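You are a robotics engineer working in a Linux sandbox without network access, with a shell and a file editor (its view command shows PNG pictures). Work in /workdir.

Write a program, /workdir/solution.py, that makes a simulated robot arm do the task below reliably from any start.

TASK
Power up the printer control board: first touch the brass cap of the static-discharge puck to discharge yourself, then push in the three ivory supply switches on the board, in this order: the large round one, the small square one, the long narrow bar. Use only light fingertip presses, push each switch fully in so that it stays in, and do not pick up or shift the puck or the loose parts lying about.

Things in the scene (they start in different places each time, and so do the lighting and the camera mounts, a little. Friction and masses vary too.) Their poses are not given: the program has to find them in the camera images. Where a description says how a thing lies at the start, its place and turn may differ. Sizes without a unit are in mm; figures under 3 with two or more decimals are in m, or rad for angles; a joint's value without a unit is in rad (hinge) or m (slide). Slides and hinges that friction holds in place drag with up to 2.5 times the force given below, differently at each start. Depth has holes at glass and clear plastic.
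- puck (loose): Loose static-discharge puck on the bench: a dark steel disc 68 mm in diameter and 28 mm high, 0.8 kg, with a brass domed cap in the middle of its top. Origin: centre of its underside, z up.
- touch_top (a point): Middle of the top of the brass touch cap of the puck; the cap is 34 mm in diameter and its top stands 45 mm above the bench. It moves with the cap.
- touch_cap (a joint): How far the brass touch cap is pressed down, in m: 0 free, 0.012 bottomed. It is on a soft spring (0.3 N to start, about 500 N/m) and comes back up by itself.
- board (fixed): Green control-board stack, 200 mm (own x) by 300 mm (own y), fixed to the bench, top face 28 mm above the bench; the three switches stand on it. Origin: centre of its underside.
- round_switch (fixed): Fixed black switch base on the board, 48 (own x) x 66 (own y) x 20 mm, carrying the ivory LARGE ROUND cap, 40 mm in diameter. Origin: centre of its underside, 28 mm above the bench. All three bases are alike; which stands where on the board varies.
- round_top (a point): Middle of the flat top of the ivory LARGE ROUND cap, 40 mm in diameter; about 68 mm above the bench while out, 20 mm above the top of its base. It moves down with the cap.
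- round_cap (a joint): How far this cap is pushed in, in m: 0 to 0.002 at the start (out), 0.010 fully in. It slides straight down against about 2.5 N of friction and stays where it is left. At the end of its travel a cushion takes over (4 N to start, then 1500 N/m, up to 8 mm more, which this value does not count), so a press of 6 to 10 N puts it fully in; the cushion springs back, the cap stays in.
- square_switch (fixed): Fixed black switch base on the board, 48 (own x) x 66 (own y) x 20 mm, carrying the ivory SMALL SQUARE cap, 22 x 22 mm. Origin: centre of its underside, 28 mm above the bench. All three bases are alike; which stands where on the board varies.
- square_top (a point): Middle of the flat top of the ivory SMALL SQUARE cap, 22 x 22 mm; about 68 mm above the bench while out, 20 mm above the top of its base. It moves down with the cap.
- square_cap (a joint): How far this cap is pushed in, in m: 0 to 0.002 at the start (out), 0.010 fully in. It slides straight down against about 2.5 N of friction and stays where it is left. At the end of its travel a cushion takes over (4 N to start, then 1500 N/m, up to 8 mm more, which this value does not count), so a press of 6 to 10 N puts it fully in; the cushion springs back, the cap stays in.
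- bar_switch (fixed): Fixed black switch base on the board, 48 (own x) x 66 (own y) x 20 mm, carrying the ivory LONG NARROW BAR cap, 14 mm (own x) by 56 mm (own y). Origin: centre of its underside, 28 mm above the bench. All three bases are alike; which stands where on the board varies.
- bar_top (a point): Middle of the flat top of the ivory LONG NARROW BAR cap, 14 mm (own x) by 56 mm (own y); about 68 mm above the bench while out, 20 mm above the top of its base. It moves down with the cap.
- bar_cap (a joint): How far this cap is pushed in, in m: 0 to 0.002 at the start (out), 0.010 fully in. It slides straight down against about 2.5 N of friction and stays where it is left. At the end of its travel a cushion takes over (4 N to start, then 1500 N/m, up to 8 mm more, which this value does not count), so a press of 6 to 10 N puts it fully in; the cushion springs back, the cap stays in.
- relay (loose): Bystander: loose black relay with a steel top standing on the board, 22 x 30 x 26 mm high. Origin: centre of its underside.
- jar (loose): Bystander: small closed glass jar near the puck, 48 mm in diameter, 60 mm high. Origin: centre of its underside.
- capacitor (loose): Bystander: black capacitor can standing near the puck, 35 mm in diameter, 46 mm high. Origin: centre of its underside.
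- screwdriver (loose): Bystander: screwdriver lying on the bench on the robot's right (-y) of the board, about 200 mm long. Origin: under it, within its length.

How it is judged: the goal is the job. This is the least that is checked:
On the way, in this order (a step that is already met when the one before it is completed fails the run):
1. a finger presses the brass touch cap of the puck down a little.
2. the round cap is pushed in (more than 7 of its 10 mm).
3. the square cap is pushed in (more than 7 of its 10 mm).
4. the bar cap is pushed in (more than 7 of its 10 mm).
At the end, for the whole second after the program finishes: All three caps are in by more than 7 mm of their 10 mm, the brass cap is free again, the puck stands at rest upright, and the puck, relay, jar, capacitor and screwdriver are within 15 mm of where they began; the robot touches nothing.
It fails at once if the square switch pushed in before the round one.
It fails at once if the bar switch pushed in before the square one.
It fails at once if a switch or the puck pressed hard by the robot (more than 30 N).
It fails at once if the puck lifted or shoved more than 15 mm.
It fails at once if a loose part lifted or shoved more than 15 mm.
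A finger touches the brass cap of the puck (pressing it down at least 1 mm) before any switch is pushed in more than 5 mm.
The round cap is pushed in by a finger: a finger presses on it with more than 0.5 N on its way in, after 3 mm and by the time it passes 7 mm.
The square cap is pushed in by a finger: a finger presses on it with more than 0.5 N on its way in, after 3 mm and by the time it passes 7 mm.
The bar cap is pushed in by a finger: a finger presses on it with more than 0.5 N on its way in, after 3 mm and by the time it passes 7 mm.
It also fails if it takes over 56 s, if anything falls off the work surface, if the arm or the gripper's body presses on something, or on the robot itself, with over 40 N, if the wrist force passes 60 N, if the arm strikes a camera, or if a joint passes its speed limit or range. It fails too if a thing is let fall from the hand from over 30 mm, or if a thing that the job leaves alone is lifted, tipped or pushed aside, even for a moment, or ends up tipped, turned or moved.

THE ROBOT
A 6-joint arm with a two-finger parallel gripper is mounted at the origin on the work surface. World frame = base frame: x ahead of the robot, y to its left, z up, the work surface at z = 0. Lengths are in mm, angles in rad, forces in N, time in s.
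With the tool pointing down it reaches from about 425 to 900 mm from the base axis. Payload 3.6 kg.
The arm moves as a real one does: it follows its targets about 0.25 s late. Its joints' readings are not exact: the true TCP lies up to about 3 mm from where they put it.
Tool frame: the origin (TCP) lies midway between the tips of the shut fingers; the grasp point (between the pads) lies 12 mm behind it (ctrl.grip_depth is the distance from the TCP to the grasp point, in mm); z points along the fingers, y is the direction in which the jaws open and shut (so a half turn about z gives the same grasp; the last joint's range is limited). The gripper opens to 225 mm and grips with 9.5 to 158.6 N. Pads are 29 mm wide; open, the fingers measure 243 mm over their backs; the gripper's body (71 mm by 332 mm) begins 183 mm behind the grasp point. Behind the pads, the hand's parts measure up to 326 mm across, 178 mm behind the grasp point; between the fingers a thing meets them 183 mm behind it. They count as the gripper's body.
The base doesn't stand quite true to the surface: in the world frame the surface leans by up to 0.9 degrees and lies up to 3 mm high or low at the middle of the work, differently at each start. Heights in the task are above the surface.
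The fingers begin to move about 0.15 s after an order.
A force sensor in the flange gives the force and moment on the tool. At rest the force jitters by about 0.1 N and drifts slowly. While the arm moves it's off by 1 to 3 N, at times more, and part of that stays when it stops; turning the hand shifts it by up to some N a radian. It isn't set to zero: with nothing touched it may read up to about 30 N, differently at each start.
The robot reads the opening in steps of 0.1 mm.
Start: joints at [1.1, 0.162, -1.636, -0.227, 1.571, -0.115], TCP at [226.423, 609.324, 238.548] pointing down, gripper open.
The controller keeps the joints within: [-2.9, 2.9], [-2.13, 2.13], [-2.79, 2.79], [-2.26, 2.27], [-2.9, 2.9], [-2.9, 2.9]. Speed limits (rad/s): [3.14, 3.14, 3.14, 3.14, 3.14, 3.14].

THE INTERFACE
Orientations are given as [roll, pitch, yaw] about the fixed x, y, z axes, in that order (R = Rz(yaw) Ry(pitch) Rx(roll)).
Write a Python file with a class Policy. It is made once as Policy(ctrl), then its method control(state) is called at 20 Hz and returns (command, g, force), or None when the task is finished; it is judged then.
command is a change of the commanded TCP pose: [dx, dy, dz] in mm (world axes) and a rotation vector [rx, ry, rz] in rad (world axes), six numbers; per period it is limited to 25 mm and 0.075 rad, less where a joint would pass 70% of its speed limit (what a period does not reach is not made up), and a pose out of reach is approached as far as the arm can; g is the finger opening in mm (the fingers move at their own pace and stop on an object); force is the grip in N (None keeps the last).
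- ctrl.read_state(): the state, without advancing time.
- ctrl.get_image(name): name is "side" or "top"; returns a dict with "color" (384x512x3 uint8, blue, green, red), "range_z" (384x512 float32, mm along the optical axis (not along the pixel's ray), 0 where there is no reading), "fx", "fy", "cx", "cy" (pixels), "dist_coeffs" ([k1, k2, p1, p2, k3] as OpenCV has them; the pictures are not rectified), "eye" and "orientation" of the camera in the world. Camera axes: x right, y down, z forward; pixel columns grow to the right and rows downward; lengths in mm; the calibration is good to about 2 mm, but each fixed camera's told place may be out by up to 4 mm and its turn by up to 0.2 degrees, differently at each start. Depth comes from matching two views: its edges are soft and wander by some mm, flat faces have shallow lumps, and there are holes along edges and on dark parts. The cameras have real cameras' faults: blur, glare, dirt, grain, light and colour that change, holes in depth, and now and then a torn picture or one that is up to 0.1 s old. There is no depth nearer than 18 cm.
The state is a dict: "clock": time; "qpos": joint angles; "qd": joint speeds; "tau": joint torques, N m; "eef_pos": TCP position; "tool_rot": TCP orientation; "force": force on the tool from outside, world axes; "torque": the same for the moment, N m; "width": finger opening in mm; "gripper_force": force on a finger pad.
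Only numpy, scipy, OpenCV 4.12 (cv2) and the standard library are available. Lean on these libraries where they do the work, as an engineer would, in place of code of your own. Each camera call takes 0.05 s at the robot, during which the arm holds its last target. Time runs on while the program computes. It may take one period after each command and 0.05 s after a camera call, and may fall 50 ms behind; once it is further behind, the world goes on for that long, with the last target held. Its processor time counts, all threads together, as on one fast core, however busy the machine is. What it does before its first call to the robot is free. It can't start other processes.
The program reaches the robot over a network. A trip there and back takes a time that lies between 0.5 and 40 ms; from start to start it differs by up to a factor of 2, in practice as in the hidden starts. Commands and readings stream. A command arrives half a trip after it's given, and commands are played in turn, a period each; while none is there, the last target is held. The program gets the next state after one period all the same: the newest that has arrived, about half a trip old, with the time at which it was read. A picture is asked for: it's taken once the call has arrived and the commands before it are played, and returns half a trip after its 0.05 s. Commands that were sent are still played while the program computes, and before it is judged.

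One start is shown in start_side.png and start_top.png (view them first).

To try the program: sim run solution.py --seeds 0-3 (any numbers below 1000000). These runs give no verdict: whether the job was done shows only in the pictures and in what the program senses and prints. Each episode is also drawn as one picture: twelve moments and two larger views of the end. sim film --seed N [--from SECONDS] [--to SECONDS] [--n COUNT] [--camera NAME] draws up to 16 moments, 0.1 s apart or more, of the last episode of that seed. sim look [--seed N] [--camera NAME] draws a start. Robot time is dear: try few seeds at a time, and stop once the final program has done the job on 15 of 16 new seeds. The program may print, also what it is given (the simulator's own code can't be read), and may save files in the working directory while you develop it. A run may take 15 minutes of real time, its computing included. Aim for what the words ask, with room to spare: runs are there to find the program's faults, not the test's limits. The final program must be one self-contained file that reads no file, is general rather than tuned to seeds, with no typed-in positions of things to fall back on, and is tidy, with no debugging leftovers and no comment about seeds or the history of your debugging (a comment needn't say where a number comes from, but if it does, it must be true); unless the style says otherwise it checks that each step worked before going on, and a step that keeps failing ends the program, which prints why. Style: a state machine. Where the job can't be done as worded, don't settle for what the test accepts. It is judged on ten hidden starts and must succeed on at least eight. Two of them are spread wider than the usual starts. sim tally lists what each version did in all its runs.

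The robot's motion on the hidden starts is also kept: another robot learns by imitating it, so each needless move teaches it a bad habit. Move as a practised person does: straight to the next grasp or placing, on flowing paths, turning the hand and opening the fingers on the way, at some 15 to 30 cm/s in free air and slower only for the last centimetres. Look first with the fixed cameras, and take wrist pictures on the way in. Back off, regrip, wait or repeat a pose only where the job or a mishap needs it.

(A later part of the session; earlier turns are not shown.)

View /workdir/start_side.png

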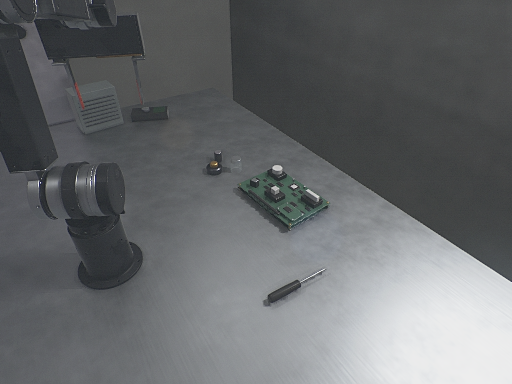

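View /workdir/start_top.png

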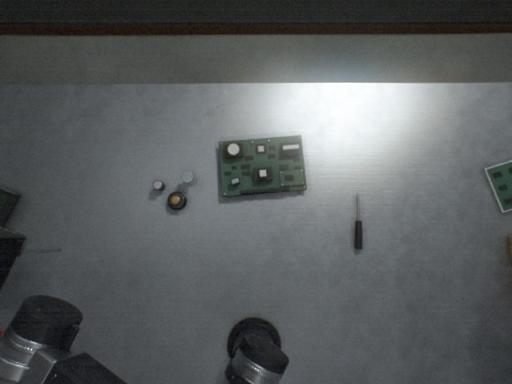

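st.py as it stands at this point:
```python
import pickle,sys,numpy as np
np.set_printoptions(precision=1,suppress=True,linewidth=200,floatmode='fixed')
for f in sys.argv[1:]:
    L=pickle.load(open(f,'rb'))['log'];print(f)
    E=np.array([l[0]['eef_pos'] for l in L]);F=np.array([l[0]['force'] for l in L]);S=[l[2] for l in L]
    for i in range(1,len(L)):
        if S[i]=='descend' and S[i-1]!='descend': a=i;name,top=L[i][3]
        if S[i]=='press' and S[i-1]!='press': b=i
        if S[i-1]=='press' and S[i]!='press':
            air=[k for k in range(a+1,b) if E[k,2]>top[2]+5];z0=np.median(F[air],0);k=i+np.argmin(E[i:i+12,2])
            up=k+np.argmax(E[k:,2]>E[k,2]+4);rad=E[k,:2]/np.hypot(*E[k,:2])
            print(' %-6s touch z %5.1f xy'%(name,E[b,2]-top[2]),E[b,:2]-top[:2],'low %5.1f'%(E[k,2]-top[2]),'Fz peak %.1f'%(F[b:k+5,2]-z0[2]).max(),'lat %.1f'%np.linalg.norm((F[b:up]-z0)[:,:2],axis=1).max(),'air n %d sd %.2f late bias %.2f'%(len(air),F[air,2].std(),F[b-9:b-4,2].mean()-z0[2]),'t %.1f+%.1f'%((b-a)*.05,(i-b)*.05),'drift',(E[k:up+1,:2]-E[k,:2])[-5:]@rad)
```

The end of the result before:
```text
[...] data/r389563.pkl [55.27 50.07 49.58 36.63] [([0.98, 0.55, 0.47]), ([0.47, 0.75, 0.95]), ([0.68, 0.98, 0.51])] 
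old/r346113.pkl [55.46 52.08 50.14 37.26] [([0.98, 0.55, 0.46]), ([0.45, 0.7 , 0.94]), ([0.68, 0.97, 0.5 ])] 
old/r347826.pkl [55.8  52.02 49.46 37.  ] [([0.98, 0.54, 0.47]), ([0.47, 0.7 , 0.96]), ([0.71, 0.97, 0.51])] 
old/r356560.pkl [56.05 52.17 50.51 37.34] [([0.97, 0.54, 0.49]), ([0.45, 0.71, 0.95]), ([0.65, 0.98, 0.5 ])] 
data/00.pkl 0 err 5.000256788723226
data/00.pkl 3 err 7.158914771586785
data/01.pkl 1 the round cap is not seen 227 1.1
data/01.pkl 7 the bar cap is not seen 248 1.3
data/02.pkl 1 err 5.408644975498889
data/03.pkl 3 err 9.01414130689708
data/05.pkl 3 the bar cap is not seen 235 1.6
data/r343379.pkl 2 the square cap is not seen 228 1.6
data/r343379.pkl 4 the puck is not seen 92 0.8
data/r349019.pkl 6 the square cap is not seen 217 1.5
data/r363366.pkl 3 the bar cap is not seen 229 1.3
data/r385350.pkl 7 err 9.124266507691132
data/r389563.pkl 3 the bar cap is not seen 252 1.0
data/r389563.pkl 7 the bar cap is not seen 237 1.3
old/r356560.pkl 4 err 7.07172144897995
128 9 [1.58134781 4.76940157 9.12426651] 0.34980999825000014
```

```bash
cd /workdir; cat solution.py; cp solution.py inj.py; cat >> inj.py <<'E'
_s=survey;_n=[0]
def survey(c):
    T=_s(c);_n[0]+=1
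    if _n[0]==1: T[2].top[0]+=55
    print([t.top.round(1) for t in T]);return T
E
sim run inj.py --seeds 20
```

```text
"""Discharge on the puck, then push in the round, square and bar switches.

The fixed cameras locate the four caps once, before the arm moves.  A state
machine then presses each with the shut fingertips, guided by the wrist force.
Lengths are in mm, angles in rad, forces in N, time in s.
"""
from dataclasses import dataclass
from itertools import permutations

import cv2
import numpy as np
from scipy.interpolate import BPoly
from scipy.spatial.transform import Rotation

cv2.setNumThreads(1)

# Sizes of the things, and their heights above the bench.
BOARD_SIZE, BOARD_TOP = (200.0, 300.0), 28.0
BASE_WIDTH, SWITCH_TOP = 48.0, 68.0
CAP_SIZES = {"round": (40.0, 40.0), "square": (22.0, 22.0), "bar": (14.0, 56.0)}
PUCK_RADIUS, PUCK_TOP = 34.0, 28.0
BRASS_RADIUS, BRASS_TOP = 17.0, 45.0
REACH = (425.0, 900.0)

CELL = 4.0       # cell of the height map
FINE_CELL = 1.5  # cell of the close-ups in which the caps are matched
SEARCH = 10      # how many of those cells a cap may lie from where the height map puts it


class StepFailed(Exception):
    """A step did not give the result it should have."""


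@dataclass
class Target:
    name: str
    top: np.ndarray  # middle of the cap's top in the world
    yaw: float       # of the hand while it presses


# ---------------------------------------------------------------- perception

def disc(radius, half, cell):
    """Soft-edged disc in a square image 2 * half + 1 cells wide."""
    x, y = np.mgrid[-half:half + 1, -half:half + 1] * cell
    return np.clip((radius - np.hypot(x, y)) / cell + 0.5, 0, 1).astype(np.float32)


def box(size, turn, half, cell):
    """Soft-edged rectangle in a square image 2 * half + 1 cells wide."""
    x, y = np.mgrid[-half:half + 1, -half:half + 1] * cell
    c, s = np.cos(turn), np.sin(turn)
    inside = np.minimum(size[0] / 2 - abs(c * x + s * y), size[1] / 2 - abs(c * y - s * x))
    return np.clip(inside / cell + 0.5, 0, 1).astype(np.float32)


def peak(image):
    return np.unravel_index(np.argmax(image), image.shape)


class View:
    """A few pictures of one camera merged into one, and the bench plane in it."""

    def __init__(self, shots):
        shot = shots[0]
        self.matrix = np.array([[shot["fx"], 0, shot["cx"]], [0, shot["fy"], shot["cy"]], [0, 0, 1]])
        self.distortion = np.asarray(shot["dist_coeffs"], float)
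        self.eye = np.asarray(shot["eye"], float)
        self.axes = Rotation.from_euler("xyz", shot["orientation"]).as_matrix()
        self.color = np.median([s["color"] for s in shots], axis=0).astype(np.float32)

        depths = np.median([s["range_z"] for s in shots], axis=0)
        rows, cols = np.nonzero(depths)
        depth = depths[rows, cols]
        pixels = np.column_stack([cols, rows]).astype(np.float32)
        rays = cv2.undistortPoints(pixels[:, None], self.matrix, self.distortion)[:, 0]
        points = self.eye + np.column_stack([rays * depth[:, None], depth]) @ self.axes.T
        distance = np.hypot(points[:, 0], points[:, 1])
        self.points = points[(distance > REACH[0] - 150) & (distance < REACH[1] + 100) & (points[:, 0] > 0)]
        self.plane = self._fit_bench()

    def _fit_bench(self):
        sample = self.points[::7]
        design = np.column_stack([sample[:, :2], np.ones(len(sample))])
        plane = np.zeros(3)
        for tolerance in (25, 14, 9, 7, 7):
            near = abs(sample[:, 2] - design @ plane) < tolerance
            if near.sum() < 200:
                raise StepFailed("the bench is not seen")
            plane = np.linalg.lstsq(design[near], sample[near, 2], rcond=None)[0]
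        return plane

    def bench(self, xy):
        return xy @ self.plane[:2] + self.plane[2]

    def close_up(self, centre, height, half):
        """The picture laid on a level `height` above the bench: rows run along x, columns along y."""
        xy = centre + np.mgrid[-half:half + 1, -half:half + 1].reshape(2, -1).T * FINE_CELL
        local = (np.column_stack([xy, self.bench(xy) + height]) - self.eye) @ self.axes
        pixels = cv2.projectPoints(local, np.zeros(3), np.zeros(3), self.matrix, self.distortion)[0]
        pixels = pixels.reshape(2 * half + 1, 2 * half + 1, 2).astype(np.float32)
        return cv2.remap(self.color, pixels, None, cv2.INTER_CUBIC, borderMode=cv2.BORDER_REPLICATE)


class HeightMap:
    """Heights above the bench from the top camera, its holes filled from the side camera."""

    def __init__(self, top, side):
        span = REACH[1] + 100
        edges = [np.arange(0, span + 1, CELL), np.arange(-span, span + 1, CELL)]
        self.xy = np.stack(np.meshgrid(*[e[:-1] + CELL / 2 for e in edges], indexing="ij"), axis=-1)
        total = weight = 0
        for view, trust in ((top, 1.0), (side, 0.05)):
            xy = view.points[:, :2]
            height = np.clip(view.points[:, 2] - view.bench(xy), -20, 150)
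            total = total + trust * np.histogram2d(*xy.T, edges, weights=height)[0]
            weight = weight + trust * np.histogram2d(*xy.T, edges)[0]
        total, weight = (cv2.GaussianBlur(a, (0, 0), 0.7) + 0.01 * cv2.GaussianBlur(a, (0, 0), 3.0)
                         for a in (total, weight))
        self.height = (total / (weight + 1e-6)).astype(np.float32)
        distance = np.linalg.norm(self.xy, axis=-1)
        self.in_reach = (distance > REACH[0] - 50) & (distance < REACH[1])

    def best_places(self, score, allowed, count, spacing):
        """Cells of the highest scores, at least `spacing` apart."""
        score = np.where(allowed, score, -np.inf)
        cells = []
        for _ in range(count):
            cells.append(peak(score))
            score[np.linalg.norm(self.xy - self.xy[cells[-1]], axis=-1) < spacing] = -np.inf
        return cells


def find_board(heights):
    """Mask of the board in the height map."""
    raised = ((heights.height > BOARD_TOP / 2) & (heights.height < SWITCH_TOP + 20)).astype(np.float32)
    raised = cv2.resize(raised, None, fx=0.5, fy=0.5, interpolation=cv2.INTER_AREA)
    cell = 2 * CELL
    half = int(np.hypot(*BOARD_SIZE) / 2 / cell) + 4
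    matches = []
    for turn in np.radians(np.arange(-90, 90, 5)):
        inner = box(BOARD_SIZE, turn, half, cell)
        rim = box(np.add(BOARD_SIZE, 48), turn, half, cell) - inner
        kernel = inner / inner.sum() - 0.5 * rim / rim.sum()
        fit = cv2.filter2D(raised, -1, kernel, borderType=cv2.BORDER_CONSTANT) * heights.in_reach[::2, ::2]
        matches.append((fit.max(), peak(fit), turn))
    fit, (row, col), turn = max(matches)
    if fit < 0.6:
        raise StepFailed("the board is not seen")
    offset = heights.xy - (heights.xy[2 * row, 2 * col] + CELL / 2)
    own = offset @ Rotation.from_euler("z", turn).as_matrix()[:2, :2]
    return np.all(abs(own) < np.divide(BOARD_SIZE, 2), axis=-1)


def match_cap(top, xy, name):
    """Best match near xy of a bright cap on its black base: (correlation, place, turn)."""
    size = CAP_SIZES[name]
    half = int((max(size) / 2 + 12) / FINE_CELL)
    gray = top.close_up(xy, SWITCH_TOP, half + SEARCH).mean(axis=2)

    def outline(turn, margin):
        if name == "round":
            return disc(size[0] / 2 + margin, half, FINE_CELL)
        return box(np.add(size, 2 * margin), turn, half, FINE_CELL)

    matches = []
    for turn in np.radians(np.arange(0, {"round": 1, "square": 90, "bar": 180}[name], 10)):
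        # Only a narrow border counts: further out may lie the bench, which can outshine the cap.
        template, border = cv2.GaussianBlur(outline(turn, 0), (0, 0), 1.7), np.round(outline(turn, 9))
        fit = np.nan_to_num(cv2.matchTemplate(gray, template, cv2.TM_CCOEFF_NORMED, mask=border), posinf=0)
        matches.append((fit.max(), peak(fit), turn))
    fit, place, turn = max(matches)
    return fit, xy + np.subtract(place, SEARCH) * FINE_CELL, turn


def find_switches(top, heights, board):
    """The three bulkiest things on the board are the switches; the caps' outlines tell which is which."""
    kernel = disc(BASE_WIDTH / 2 + 4, 8, CELL)
    bulk = cv2.filter2D(heights.height, -1, kernel / kernel.sum())
    cells = heights.best_places(bulk, board, 3, BASE_WIDTH + 10)
    if bulk[cells[-1]] < BOARD_TOP + 14:
        raise StepFailed("fewer than three switches are seen on the board")
    matches = [{name: match_cap(top, heights.xy[cell], name) for name in CAP_SIZES} for cell in cells]
    order = max(permutations(matches), key=lambda p: sum(m[name][0] for m, name in zip(p, CAP_SIZES)))
    found = {}
    for match, name in zip(order, CAP_SIZES):
        fit, xy, turn = match[name]
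        if fit < 0.65:
            raise StepFailed(f"the {name} cap is not seen")
        found[name] = (xy, turn)
    return found


def find_puck(top, heights, board):
    """Middle of the brass cap: of the things shaped like the puck, the one with the yellowest middle."""
    half = int(PUCK_RADIUS / CELL) + 3
    dome = 0.75 * (BRASS_TOP - PUCK_TOP) * disc(BRASS_RADIUS, half, CELL)
    shape = cv2.GaussianBlur(PUCK_TOP * disc(PUCK_RADIUS, half, CELL) + dome, (0, 0), 1.0)
    window = np.round(disc(PUCK_RADIUS + 8, half, CELL))
    squares = cv2.matchTemplate(np.pad(heights.height, half), shape, cv2.TM_SQDIFF, mask=window)
    misfit = np.sqrt(np.maximum(squares, 0) / window.sum())

    half = int(PUCK_RADIUS / FINE_CELL)
    middle = disc(BRASS_RADIUS, half, FINE_CELL)
    ring = disc(PUCK_RADIUS - 2, half, FINE_CELL) - middle
    matches = []
    for cell in heights.best_places(-misfit, heights.in_reach & ~board, 4, PUCK_RADIUS):
        color = top.close_up(heights.xy[cell], BRASS_TOP - 5, half + SEARCH)
        yellow = (color[..., 2] - color[..., 0]) / color.mean()
        contrast = cv2.matchTemplate(yellow, middle / middle.sum() - ring / ring.sum(), cv2.TM_CCORR)
        if contrast.max() > 0.08 and misfit[cell] < 15:
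            xy = heights.xy[cell] + np.subtract(peak(contrast), SEARCH) * FINE_CELL
            matches.append((contrast.max() / misfit[cell], xy))
        elif misfit[cell] < 7:  # dirt or glare hides the colour, but the shape is clear
            matches.append((0.08 / misfit[cell], heights.xy[cell]))
    if not matches:
        raise StepFailed("the puck is not seen")
    return max(matches, key=lambda match: match[0])[1]


def survey(ctrl):
    """The four caps, in the order in which they are to be pressed."""
    top_shots = [ctrl.get_image("top") for _ in range(3)]
    top, side = View(top_shots), View([ctrl.get_image("side")])
    heights = HeightMap(top, side)
    board = find_board(heights)

    def above_bench(xy, height):
        return np.append(xy, (top.bench(xy) + side.bench(xy)) / 2 + height)

    switches = find_switches(top, heights, board)
    # The width of the fingertips is to lie across the bar; at the puck the hand is part of the way there.
    yaw = (switches["bar"][1] + np.pi / 2) % np.pi - np.pi / 2
    puck = find_puck(top, heights, board)
    targets = [Target("brass", above_bench(puck, BRASS_TOP), (np.arctan2(puck[1], puck[0]) + yaw) / 2)]
    return targets + [Target(name, above_bench(xy, SWITCH_TOP), yaw) for name, (xy, _) in switches.items()]


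# -------------------------------------------------------------------- motion

PERIOD = 0.05
PEAK_SPEED, PEAK_TURN_SPEED = 310.0, 1.0
FINGER_SPEED = 130.0  # how fast the opening shrinks
HOVER = 12.0          # the slow descent begins this far above a cap
SEARCH_DEPTH = 16.0   # and gives up this far below where the cap should be
CLEARANCE = 30.0      # moves arch this far above the switches, which are the tallest things
LIFT_LEAD = 4.0       # outward lead that cancels the inward slip of the tip when the joints reverse
CREEP_SPEED = 6.0     # least speed of a press, so that joint friction cannot stall it
TOUCH_FORCE = 1.2
MAX_TRIES = 3


@dataclass(frozen=True)
class Press:
    speed: float       # of the descent
    stiffness: float   # of the cap's spring, N/mm
    aim_force: float   # the hand slows as the force nears this
    done_force: float  # the press ends at this force ...
    min_travel: float  # ... once the cap has given way by this much
    max_force: float   # more than this means that something hard was met
    max_depth: float   # the hand goes no further below the cap's top


BRASS_PRESS = Press(speed=17.0, stiffness=0.5, aim_force=3.2, done_force=2.4, min_travel=1.5,
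                    max_force=7.0, max_depth=23.0)
SWITCH_PRESS = Press(speed=25.0, stiffness=1.5, aim_force=11.0, done_force=8.2, min_travel=10.0,
                     max_force=16.0, max_depth=30.0)


class Path:
    """Smooth move of [x, y, z, yaw].  Given `arch`, it lifts off to that height as it sets out."""

    def __init__(self, start, end, arch=None, end_speed=0.0, min_time=0.6):
        change = end - start
        # A minimum-jerk move peaks at 1.875 times its mean speed.
        across = max(min_time, 1.875 * np.linalg.norm(change[:3]) / PEAK_SPEED,
                     1.875 * abs(change[3]) / PEAK_TURN_SPEED)
        self.delay = 0.0 if arch is None else 0.25
        self.duration = self.delay + across + 0.1
        self.level = BPoly.from_derivatives([self.delay, self.delay + across],
                                            [[p, np.zeros(4), np.zeros(4)] for p in (start, end)])
        knots = {0.0: [start[2], 0, 0], self.duration: [end[2], -end_speed, 0]}
        if arch is not None:
            knots[0.55] = [arch, 0, 0]
        self.height = BPoly.from_derivatives(*zip(*sorted(knots.items())))
        self.min_radius = min(REACH[0] + 10, np.hypot(*start[:2]), np.hypot(*end[:2]))

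    def at(self, time):
        pose = self.level(np.clip(time, *self.level.x))
        pose[2] = self.height(min(time, self.duration))
        radius = np.hypot(*pose[:2])
        lead = LIFT_LEAD * np.interp(time, [0, 0.2, 0.35, 0.7], [0, 1, 1, 0]) if self.delay else 0.0
        pose[:2] *= (max(radius, self.min_radius) + lead) / radius
        return pose


class Policy:
    """look -> (travel -> descend -> press) for each cap -> leave -> done.

    Each state is a method that takes the robot's state and returns the pose to command.
    After a failed step the arm withdraws from the cameras' view, looks again and retries.
    """

    def __init__(self, ctrl):
        self.ctrl = ctrl
        self.state = self.look
        self.home = self.pose = None  # [x, y, z, yaw]: at the start, and as last commanded
        self.targets = []
        self.index = 0                # of the cap now to be pressed
        self.tries = 0
        self.path, self.time = None, 0.0
        self.trace = []               # (height, vertical force) all the way down to the cap
        self.touch_height = -np.inf   # last height at which the fingertips felt nothing
        self.earlier_touch = -np.inf  # the same in failed tries, which may have left the cap partly in

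    def control(self, robot):
        if self.pose is None:
            self.home = self.pose = np.append(robot["eef_pos"], robot["tool_rot"][2])
        try:
            pose = self.state(robot)
        except StepFailed as failure:
            pose = self.recover(failure)
        if pose is None:
            return None
        (dx, dy, dz, turn), self.pose = pose - self.pose, pose
        return [dx, dy, dz, 0.0, 0.0, turn], 0.0, 20.0

    # States

    def look(self, robot):
        self.targets = survey(self.ctrl)
        return self.head_for_cap(arch=None, min_time=robot["width"] / FINGER_SPEED + 0.6)

    def travel(self, robot):
        if self.time >= self.path.duration - PERIOD:
            if robot["width"] > 5:
                raise StepFailed("the fingers did not shut")
            self.trace = []
            self.state = self.descend
        return self.follow()

    def descend(self, robot):
        """Go down slowly until the fingertips feel the cap."""
        if self.feel(robot) > TOUCH_FORCE:
            self.state = self.press
        elif robot["eef_pos"][2] < self.target.top[2] - SEARCH_DEPTH:
            raise StepFailed(f"the {self.target.name} cap was not felt")
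        return self.lower(self.spec.speed, SEARCH_DEPTH + 4)

    def press(self, robot):
        """Push on until the cap has given way and its spring or cushion pushes back."""
        force, z, spec = self.feel(robot), robot["eef_pos"][2], self.spec
        travel = max(self.touch_height, self.earlier_touch) - z
        if force < spec.done_force or travel < spec.min_travel:
            if len(self.trace) * PERIOD > 6:
                raise StepFailed(f"the {self.target.name} cap gave only {force:.1f} N after {travel:.1f} mm")
            # The arm lags its target, so the target runs ahead only as far as the force aimed at allows.
            aim = z - (spec.aim_force - force) / spec.stiffness
            return self.lower(np.clip((self.pose[2] - aim) / PERIOD, CREEP_SPEED, spec.speed), spec.max_depth)

        print(f"{self.target.name} cap pressed: {force:.1f} N after {travel:.1f} mm")
        self.index, self.tries, self.earlier_touch = self.index + 1, 0, -np.inf
        if self.index == len(self.targets):
            return self.lift_clear()
        return self.head_for_cap(arch=self.safe_height)

    def withdraw(self, robot):
        if self.has_arrived(robot):
            self.state = self.look
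        return self.follow()

    def leave(self, robot):
        if self.has_arrived(robot):
            self.state = self.done
        return self.follow()

    def done(self, robot):
        return None

    # Transitions

    def begin(self, state, path):
        self.state, self.path, self.time = state, path, 0.0
        return self.follow()

    def head_for_cap(self, **path_options):
        hover = np.append(self.target.top + [0, 0, HOVER], self.target.yaw)
        return self.begin(self.travel, Path(self.pose, hover, end_speed=self.spec.speed, **path_options))

    def lift_clear(self):
        above = self.pose.copy()
        above[2] = self.safe_height
        return self.begin(self.leave, Path(self.pose, above, arch=self.safe_height, min_time=0.3))

    def recover(self, failure):
        self.tries += 1
        giving_up = self.tries >= MAX_TRIES
        print(f"{'giving up' if giving_up else 'trying again'}: {failure}")
        if self.state == self.look:
            return None if giving_up else self.pose
        if giving_up:
            return self.lift_clear()
        if self.state == self.press:
            self.earlier_touch = max(self.earlier_touch, self.touch_height)
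        return self.begin(self.withdraw, Path(self.pose, self.home, arch=self.safe_height))

    # Helpers

    @property
    def target(self):
        return self.targets[self.index]

    @property
    def spec(self):
        return BRASS_PRESS if self.target.name == "brass" else SWITCH_PRESS

    @property
    def safe_height(self):
        return max(target.top[2] for target in self.targets) + CLEARANCE

    def follow(self):
        self.time += PERIOD
        return self.path.at(self.time)

    def has_arrived(self, robot):
        near = np.linalg.norm(robot["eef_pos"] - self.pose[:3]) < 8
        return self.time > self.path.duration + (0.0 if near else 1.0)

    def lower(self, speed, max_depth):
        pose = self.pose.copy()
        pose[2] = max(pose[2] - speed * PERIOD, self.target.top[2] - max_depth)
        return pose

    def feel(self, robot):
        """Smoothed contact force.  The sensor is zeroed on the stretch just above the cap."""
        self.trace.append((robot["eef_pos"][2], robot["force"][2]))
        heights, readings = np.transpose(self.trace)
        in_air = max(1, np.count_nonzero(heights > self.target.top[2] + 5))
        forces = readings[-3:] - np.median(readings[:in_air])
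        if forces[-1] > self.spec.max_force:
            raise StepFailed(f"something hard was met at the {self.target.name} cap")
        if forces.mean() < TOUCH_FORCE:
            self.touch_height = heights[-1]
        return forces.mean()
seed 20: ran (30.36 s, 0.54 s of it while the program computed)
  peaks (forces smoothed over 0.04 s; joint_speed as a share of its limit): {'wrist_N': 12.25, 'joint_speed': 0.24}
  printed:
    [array([421. , 236.5,  42.1]), array([ 531.5, -204.5,   71.3]), array([638. , -95.5,  70.4]), array([ 635. , -283. ,   73.1])]
    brass cap pressed: 2.8 N after 4.1 mm
    round cap pressed: 8.6 N after 13.0 mm
    trying again: the square cap was not felt
    [array([419.5, 235. ,  42.2]), array([ 530. , -203. ,   71.4]), array([584.5, -95.5,  70.5]), array([ 635. , -283. ,   73.2])]
    square cap pressed: 8.6 N after 11.8 mm
    bar cap pressed: 8.6 N after 12.7 mm
seed 20 drawn, picture: /workdir/pics/film_17_20.png
1 run
```

```bash
cd /workdir; python3 - <<'E'
import pickle,glob,numpy as np,cv2
from solution import *
np.set_printoptions(precision=1,suppress=True)
for f in sorted(glob.glob('data/r*.pkl')):
    d=pickle.load(open(f,'rb'));L=d['log'];T={l[3][0]:l[3][1] for l in L if l[3]}
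    E=np.array([l[0]['eef_pos'] for l in L]);t=np.array([l[0]['clock'] for l in L])
    D=np.array([np.linalg.norm(E[:,:2]-p[:2],axis=1) for p in T.values()]);near=D.argmin(0);bench=np.array([p[2]-(45 if n=='brass' else 68) for n,p in T.items()])[near]
    h=E[:,2]-bench;m=D.min(0)>20
    v=np.linalg.norm(np.diff(E,axis=0),axis=1)/np.diff(t)
    out=[]
    for c in('top','side'):
        a,b=View(d[c][:3]),View(d['end'][c]);A=a.close_up(T['brass'][:2],28,34).mean(2)[8:-8,8:-8];B=b.close_up(T['brass'][:2],28,34).mean(2)
        r=cv2.matchTemplate(B,A,cv2.TM_CCOEFF_NORMED);out.append((np.subtract(peak(r),8)*1.5,round(float(r.max()),2)))
    print(f,'min h near puck %.0f, over board %.0f'%(h[m&(near==0)].min(),h[m&(near>0)].min()),'vmax %.0f'%v.max(),'end h %.0f'%h[-1],out)
E
sim run solution.py --seeds 100-107
```

```text
data/r341233.pkl min h near puck 84, over board 90 vmax 312 end h 94 [(array([-1.5,  0. ]), 0.92), (array([-1.5, -1.5]), 0.96)]
data/r343379.pkl min h near puck 82, over board 90 vmax 300 end h 94 [(array([ 0. , -1.5]), 0.93), (array([-1.5,  0. ]), 0.95)]
data/r349019.pkl min h near puck 77, over board 88 vmax 302 end h 95 [(array([0. , 1.5]), 0.5), (array([-1.5,  0. ]), 0.93)]
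data/r363366.pkl min h near puck 82, over board 90 vmax 303 end h 94 [(array([-1.5,  0. ]), 0.99), (array([-1.5,  0. ]), 0.95)]
data/r385350.pkl min h near puck 82, over board 86 vmax 306 end h 94 [(array([-1.5, -1.5]), 0.99), (array([-1.5, -1.5]), 0.98)]
data/r389563.pkl min h near puck 80, over board 88 vmax 299 end h 95 [(array([-1.5,  0. ]), 0.97), (array([0., 0.]), 0.93)]
seed 100: ran (17.26 s, 0.3 s of it while the program computed)
  peaks (forces smoothed over 0.04 s; joint_speed as a share of its limit): {'wrist_N': 13.31, 'joint_speed': 0.21}
  printed:
    brass cap pressed: 2.5 N after 4.8 mm
    round cap pressed: 9.0 N after 12.5 mm
    square cap pressed: 8.2 N after 13.0 mm
    bar cap pressed: 8.6 N after 14.0 mm
seed 101: ran (16.02 s, 0.31 s of it while the program computed)
  peaks (forces smoothed over 0.04 s; joint_speed as a share of its limit): {'wrist_N': 12.8, 'joint_speed': 0.25}
  printed:
    brass cap pressed: 2.4 N after 1.7 mm
    round cap pressed: 8.4 N after 12.1 mm
    square cap pressed: 8.6 N after 12.6 mm
    bar cap pressed: 8.5 N after 13.0 mm
seed 102: ran (17.16 s, 0.3 s of it while the program computed)
  peaks (forces smoothed over 0.04 s; joint_speed as a share of its limit): {'wrist_N': 12.0, 'joint_speed': 0.18}
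  printed:
    brass cap pressed: 2.6 N after 2.5 mm
    round cap pressed: 8.7 N after 13.2 mm
    square cap pressed: 8.9 N after 13.6 mm
    bar cap pressed: 8.4 N after 12.5 mm
seed 103: ran (18.67 s, 0.31 s of it while the program computed)
  peaks (forces smoothed over 0.04 s; joint_speed as a share of its limit): {'wrist_N': 11.98, 'joint_speed': 0.19}
  printed:
    brass cap pressed: 2.5 N after 3.4 mm
    round cap pressed: 8.7 N after 14.2 mm
    square cap pressed: 8.9 N after 11.7 mm
    bar cap pressed: 8.7 N after 13.6 mm
seed 104: ran (16.13 s, 0.28 s of it while the program computed)
  peaks (forces smoothed over 0.04 s; joint_speed as a share of its limit): {'wrist_N': 13.79, 'joint_speed': 0.18}
  printed:
    brass cap pressed: 2.7 N after 1.7 mm
    round cap pressed: 8.7 N after 12.6 mm
    square cap pressed: 8.2 N after 14.7 mm
    bar cap pressed: 9.0 N after 13.4 mm
seed 105: ran (17.12 s, 0.31 s of it while the program computed)
  peaks (forces smoothed over 0.04 s; joint_speed as a share of its limit): {'wrist_N': 13.62, 'joint_speed': 0.17}
  printed:
    brass cap pressed: 2.7 N after 2.5 mm
    round cap pressed: 9.1 N after 13.9 mm
    square cap pressed: 8.3 N after 13.9 mm
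    bar cap pressed: 8.4 N after 13.4 mm
seed 106: ran (17.47 s, 0.31 s of it while the program computed)
  peaks (forces smoothed over 0.04 s; joint_speed as a share of its limit): {'wrist_N': 12.82, 'joint_speed': 0.17}
  printed:
    brass cap pressed: 2.4 N after 3.3 mm
    round cap pressed: 8.3 N after 13.5 mm
    square cap pressed: 8.3 N after 11.3 mm
    bar cap pressed: 8.7 N after 13.3 mm
seed 107: ran (16.52 s, 0.32 s of it while the program computed)
  peaks (forces smoothed over 0.04 s; joint_speed as a share of its limit): {'wrist_N': 12.3, 'joint_speed': 0.18}
  printed:
    brass cap pressed: 2.5 N after 2.5 mm
    round cap pressed: 8.3 N after 12.5 mm
    square cap pressed: 8.7 N after 13.5 mm
    bar cap pressed: 8.9 N after 13.1 mm
seed 100 drawn, picture: /workdir/pics/film_25_100.png
seed 101 drawn, picture: /workdir/pics/film_25_101.png
seed 102 drawn, picture: /workdir/pics/film_25_102.png
seed 103 drawn, picture: /workdir/pics/film_25_103.png
seed 104 drawn, picture: /workdir/pics/film_25_104.png
seed 105 drawn, picture: /workdir/pics/film_25_105.png
seed 106 drawn, picture: /workdir/pics/film_25_106.png
seed 107 drawn, picture: /workdir/pics/film_25_107.png
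8 run
```

```bash
cd /workdir; cat > sh.py <<'E'
import pickle,sys,numpy as np,cv2
from solution import *
np.set_printoptions(precision=1,suppress=True)
def sub(r):
    i,j=peak(r);i=np.clip(i,1,len(r)-2);j=np.clip(j,1,len(r)-2);g=lambda a,b,c:(a-c)/(2*(a-2*b+c))
    return (np.array([i+g(*r[i-1:i+2,j]),j+g(*r[i,j-1:j+2])])-8)*1.5
for f in sys.argv[1:]:
    d=pickle.load(open(f,'rb'));p=d['log'][0][3] or d['log'][4][3];p=p[1][:2];out=[]
    for c in('top','side'):
        a,b=View(d[c][:3]),View(d['end'][c]);A=a.close_up(p,28,34).mean(2)[8:-8,8:-8];B=b.close_up(p,28,34).mean(2)
        r=cv2.matchTemplate(B,A,cv2.TM_CCOEFF_NORMED);out.append((c,sub(r),round(float(r.max()),2)))
    print(f,out)
E
python3 sh.py data/r*.pkl; mv data/r*.pkl old/
sed -i 's/^LIFT_LEAD = 4.0/LIFT_LEAD = 6.5/' solution.py; cat solution.py tail.txt > dev.py; sim run dev.py --seeds 13-14 | grep -E "seed.*ran|peaks"; python3 st.py data/r*.pkl; python3 sh.py data/r*.pkl
```

```text
data/r341233.pkl [('top', array([-2.2, -0.3]), 0.92), ('side', array([-1.6, -1. ]), 0.96)]
data/r343379.pkl [('top', array([-0.1, -0.8]), 0.93), ('side', array([-0.9, -0.6]), 0.95)]
data/r349019.pkl [('top', array([-0.6,  1.2]), 0.5), ('side', array([-1.4, -0.7]), 0.93)]
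data/r363366.pkl [('top', array([-1.6, -0.5]), 0.99), ('side', array([-0.8, -0.5]), 0.95)]
data/r385350.pkl [('top', array([-1. , -0.8]), 0.99), ('side', array([-1.1, -1.1]), 0.98)]
data/r389563.pkl [('top', array([-1.2, -0.3]), 0.97), ('side', array([-0.6,  0.2]), 0.93)]
seed 13: ran (17.25 s, 0.28 s of it while the program computed)
  peaks (forces smoothed over 0.04 s; joint_speed as a share of its limit): {'wrist_N': 14.33, 'joint_speed': 0.2}
seed 14: ran (17.45 s, 0.28 s of it while the program computed)
  peaks (forces smoothed over 0.04 s; joint_speed as a share of its limit): {'wrist_N': 13.01, 'joint_speed': 0.18}
data/r363366.pkl
 brass  touch z  -1.2 xy [0.2 0.3] low  -5.5 Fz peak 3.5 lat 2.0 air n 14 sd 0.46 late bias -0.15 t 1.1+0.1 drift [0.0 0.2 0.1 0.1 0.5]
 round  touch z  -1.2 xy [0.4 0.1] low -13.0 Fz peak 11.4 lat 5.3 air n 12 sd 0.54 late bias 0.11 t 0.9+0.6 drift [0.0 0.1 0.0 0.0]
 square touch z  -0.4 xy [ 1.4 -0.0] low -13.5 Fz peak 11.5 lat 5.5 air n 13 sd 0.52 late bias 0.34 t 0.9+0.7 drift [0.0 0.1 0.1 0.1 0.1]
 bar    touch z  -0.3 xy [ 1.3 -0.3] low -13.5 Fz peak 11.4 lat 5.2 air n 13 sd 0.63 late bias 0.09 t 0.9+0.6 drift [ 0.0  0.2  0.1 -0.0 -0.1]
data/r385350.pkl
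 brass  touch z  -2.9 xy [0.2 0.3] low  -7.8 Fz peak 3.9 lat 2.8 air n 14 sd 0.39 late bias 0.07 t 1.2+0.2 drift [0.0 0.1 0.2 0.1 0.6]
 round  touch z  -1.1 xy [0.6 0.2] low -15.2 Fz peak 11.7 lat 9.4 air n 12 sd 0.60 late bias 0.06 t 0.9+1.0 drift [0.1 0.3 0.2 0.2 0.1]
 square touch z  -2.2 xy [0.4 0.2] low -15.0 Fz peak 11.3 lat 7.8 air n 13 sd 0.57 late bias 0.47 t 0.9+0.7 drift [0.0 0.1 0.1 0.1 0.2]
 bar    touch z  -3.1 xy [1.1 0.2] low -15.8 Fz peak 11.7 lat 4.7 air n 13 sd 0.65 late bias 0.28 t 1.0+0.6 drift [0.0 0.1 0.2 0.1 0.2]
data/r363366.pkl [('top', array([-0.1,  0.2]), 0.99), ('side', array([-0. ,  0.3]), 0.99)]
data/r385350.pkl [('top', array([ 0.1, -0.2]), 1.0), ('side', array([-0. , -0.2]), 1.0)]
```

```bash
cd /workdir; sim run solution.py --seeds 200-207 | grep -v drawn; sim run solution.py --seeds 208-215 | grep -v drawn; ls pics | grep _2[01][0-9]; sim tally
```

```text
seed 200: ran (18.32 s, 0.32 s of it while the program computed)
  peaks (forces smoothed over 0.04 s; joint_speed as a share of its limit): {'wrist_N': 14.27, 'joint_speed': 0.19}
  printed:
    brass cap pressed: 2.5 N after 3.3 mm
    round cap pressed: 8.4 N after 14.4 mm
    square cap pressed: 8.6 N after 12.5 mm
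    bar cap pressed: 9.0 N after 12.4 mm
seed 201: ran (2.92 s, 0.88 s of it while the program computed)
  peaks (forces smoothed over 0.04 s; joint_speed as a share of its limit): {'wrist_N': 0.45, 'joint_speed': 0.0}
  printed:
    trying again: the puck is not seen
    trying again: the puck is not seen
    giving up: the puck is not seen
seed 202: ran (18.99 s, 0.33 s of it while the program computed)
  peaks (forces smoothed over 0.04 s; joint_speed as a share of its limit): {'wrist_N': 12.46, 'joint_speed': 0.22}
  printed:
    brass cap pressed: 2.8 N after 4.1 mm
    round cap pressed: 8.2 N after 12.9 mm
    square cap pressed: 8.4 N after 14.0 mm
    bar cap pressed: 8.8 N after 12.4 mm
seed 203: ran (17.68 s, 0.33 s of it while the program computed)
  peaks (forces smoothed over 0.04 s; joint_speed as a share of its limit): {'wrist_N': 12.86, 'joint_speed': 0.16}
  printed:
    brass cap pressed: 2.5 N after 3.3 mm
    round cap pressed: 8.6 N after 12.6 mm
    square cap pressed: 8.3 N after 13.2 mm
    bar cap pressed: 8.2 N after 12.4 mm
seed 204: ran (18.48 s, 0.28 s of it while the program computed)
  peaks (forces smoothed over 0.04 s; joint_speed as a share of its limit): {'wrist_N': 14.79, 'joint_speed': 0.16}
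  printed:
    brass cap pressed: 2.7 N after 4.7 mm
    round cap pressed: 8.5 N after 13.3 mm
    square cap pressed: 8.7 N after 11.9 mm
    bar cap pressed: 8.9 N after 13.9 mm
seed 205: ran (18.32 s, 0.32 s of it while the program computed)
  peaks (forces smoothed over 0.04 s; joint_speed as a share of its limit): {'wrist_N': 13.49, 'joint_speed': 0.19}
  printed:
    brass cap pressed: 2.4 N after 4.7 mm
    round cap pressed: 8.4 N after 13.3 mm
    square cap pressed: 8.6 N after 14.0 mm
    bar cap pressed: 8.2 N after 12.7 mm
seed 206: ran (17.07 s, 0.31 s of it while the program computed)
  peaks (forces smoothed over 0.04 s; joint_speed as a share of its limit): {'wrist_N': 12.55, 'joint_speed': 0.22}
  printed:
    brass cap pressed: 2.6 N after 3.4 mm
    round cap pressed: 8.8 N after 11.6 mm
    square cap pressed: 8.6 N after 13.8 mm
    bar cap pressed: 8.9 N after 12.8 mm
seed 207: ran (18.27 s, 0.32 s of it while the program computed)
  peaks (forces smoothed over 0.04 s; joint_speed as a share of its limit): {'wrist_N': 14.61, 'joint_speed': 0.18}
  printed:
    brass cap pressed: 2.5 N after 3.4 mm
    round cap pressed: 8.7 N after 13.0 mm
    square cap pressed: 8.6 N after 13.1 mm
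    bar cap pressed: 8.5 N after 13.3 mm
8 run
seed 208: ran (16.77 s, 0.32 s of it while the program computed)
  peaks (forces smoothed over 0.04 s; joint_speed as a share of its limit): {'wrist_N': 13.87, 'joint_speed': 0.22}
  printed:
    brass cap pressed: 2.4 N after 4.1 mm
    round cap pressed: 8.3 N after 12.9 mm
    square cap pressed: 8.3 N after 12.9 mm
    bar cap pressed: 8.8 N after 12.9 mm
seed 209: ran (17.47 s, 0.32 s of it while the program computed)
  peaks (forces smoothed over 0.04 s; joint_speed as a share of its limit): {'wrist_N': 13.94, 'joint_speed': 0.21}
  printed:
    brass cap pressed: 2.7 N after 4.8 mm
    round cap pressed: 8.4 N after 13.1 mm
    square cap pressed: 8.3 N after 13.2 mm
    bar cap pressed: 8.9 N after 13.7 mm
seed 210: ran (16.83 s, 0.33 s of it while the program computed)
  peaks (forces smoothed over 0.04 s; joint_speed as a share of its limit): {'wrist_N': 13.61, 'joint_speed': 0.24}
  printed:
    brass cap pressed: 2.8 N after 2.5 mm
    round cap pressed: 8.6 N after 12.5 mm
    square cap pressed: 8.4 N after 13.8 mm
    bar cap pressed: 8.3 N after 12.6 mm
seed 211: ran (18.9 s, 0.29 s of it while the program computed)
  peaks (forces smoothed over 0.04 s; joint_speed as a share of its limit): {'wrist_N': 13.36, 'joint_speed': 0.19}
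  printed:
    brass cap pressed: 2.4 N after 2.5 mm
    round cap pressed: 8.6 N after 12.4 mm
    square cap pressed: 8.4 N after 13.3 mm
    bar cap pressed: 8.6 N after 13.7 mm
seed 212: ran (18.42 s, 0.31 s of it while the program computed)
  peaks (forces smoothed over 0.04 s; joint_speed as a share of its limit): {'wrist_N': 13.29, 'joint_speed': 0.19}
  printed:
    brass cap pressed: 2.7 N after 4.7 mm
    round cap pressed: 8.3 N after 12.9 mm
    square cap pressed: 9.0 N after 13.7 mm
    bar cap pressed: 8.4 N after 13.5 mm
seed 213: ran (16.67 s, 0.32 s of it while the program computed)
  peaks (forces smoothed over 0.04 s; joint_speed as a share of its limit): {'wrist_N': 13.0, 'joint_speed': 0.21}
  printed:
    brass cap pressed: 2.8 N after 3.3 mm
    round cap pressed: 9.0 N after 12.6 mm
    square cap pressed: 8.4 N after 11.5 mm
    bar cap pressed: 8.4 N after 13.0 mm
seed 214: ran (18.36 s, 0.3 s of it while the program computed)
  peaks (forces smoothed over 0.04 s; joint_speed as a share of its limit): {'wrist_N': 12.89, 'joint_speed': 0.17}
  printed:
    brass cap pressed: 2.9 N after 2.5 mm
    round cap pressed: 8.6 N after 13.0 mm
    square cap pressed: 8.6 N after 12.8 mm
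    bar cap pressed: 8.8 N after 14.2 mm
seed 215: ran (16.37 s, 0.27 s of it while the program computed)
  peaks (forces smoothed over 0.04 s; joint_speed as a share of its limit): {'wrist_N': 13.0, 'joint_speed': 0.2}
  printed:
    brass cap pressed: 2.9 N after 2.5 mm
    round cap pressed: 8.6 N after 13.4 mm
    square cap pressed: 8.4 N after 12.1 mm
    bar cap pressed: 8.6 N after 13.3 mm
8 run
film_35_200.png
film_35_201.png
film_35_202.png
film_35_203.png
film_35_204.png
film_35_205.png
film_35_206.png
film_35_207.png
film_43_208.png
film_43_209.png
film_43_210.png
film_43_211.png
film_43_212.png
film_43_213.png
film_43_214.png
film_43_215.png
version 1, grab.py: 6 runs, on seeds 0-5; peak wrist force 0 N, highest fall 0 mm, largest shift of a thing to be left alone 0 mm
version 2, dev.py: 1 runs, on seeds 0; peak wrist force 11 N, highest fall 0 mm, largest shift of a thing to be left alone 1 mm
version 3, dev.py: 3 runs, on seeds 1-3; peak wrist force 13 N, highest fall 0 mm, largest shift of a thing to be left alone 1 mm
version 4, dev.py: 6 runs, on seeds 10-15; peak wrist force 14 N, highest fall 0 mm, largest shift of a thing to be left alone 2 mm
version 5, inj.py: 1 runs, on seeds 20; peak wrist force 12 N, highest fall 0 mm, largest shift of a thing to be left alone 2 mm
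version 6, solution.py: 8 runs, on seeds 100-107; peak wrist force 14 N, highest fall 0 mm, largest shift of a thing to be left alone 2 mm
version 7, dev.py: 2 runs, on seeds 13-14; peak wrist force 14 N, highest fall 0 mm, largest shift of a thing to be left alone 0 mm
version 8, solution.py as it stands: 16 runs, on seeds 200-215; peak wrist force 15 N, highest fall 0 mm, largest shift of a thing to be left alone 0 mm
```

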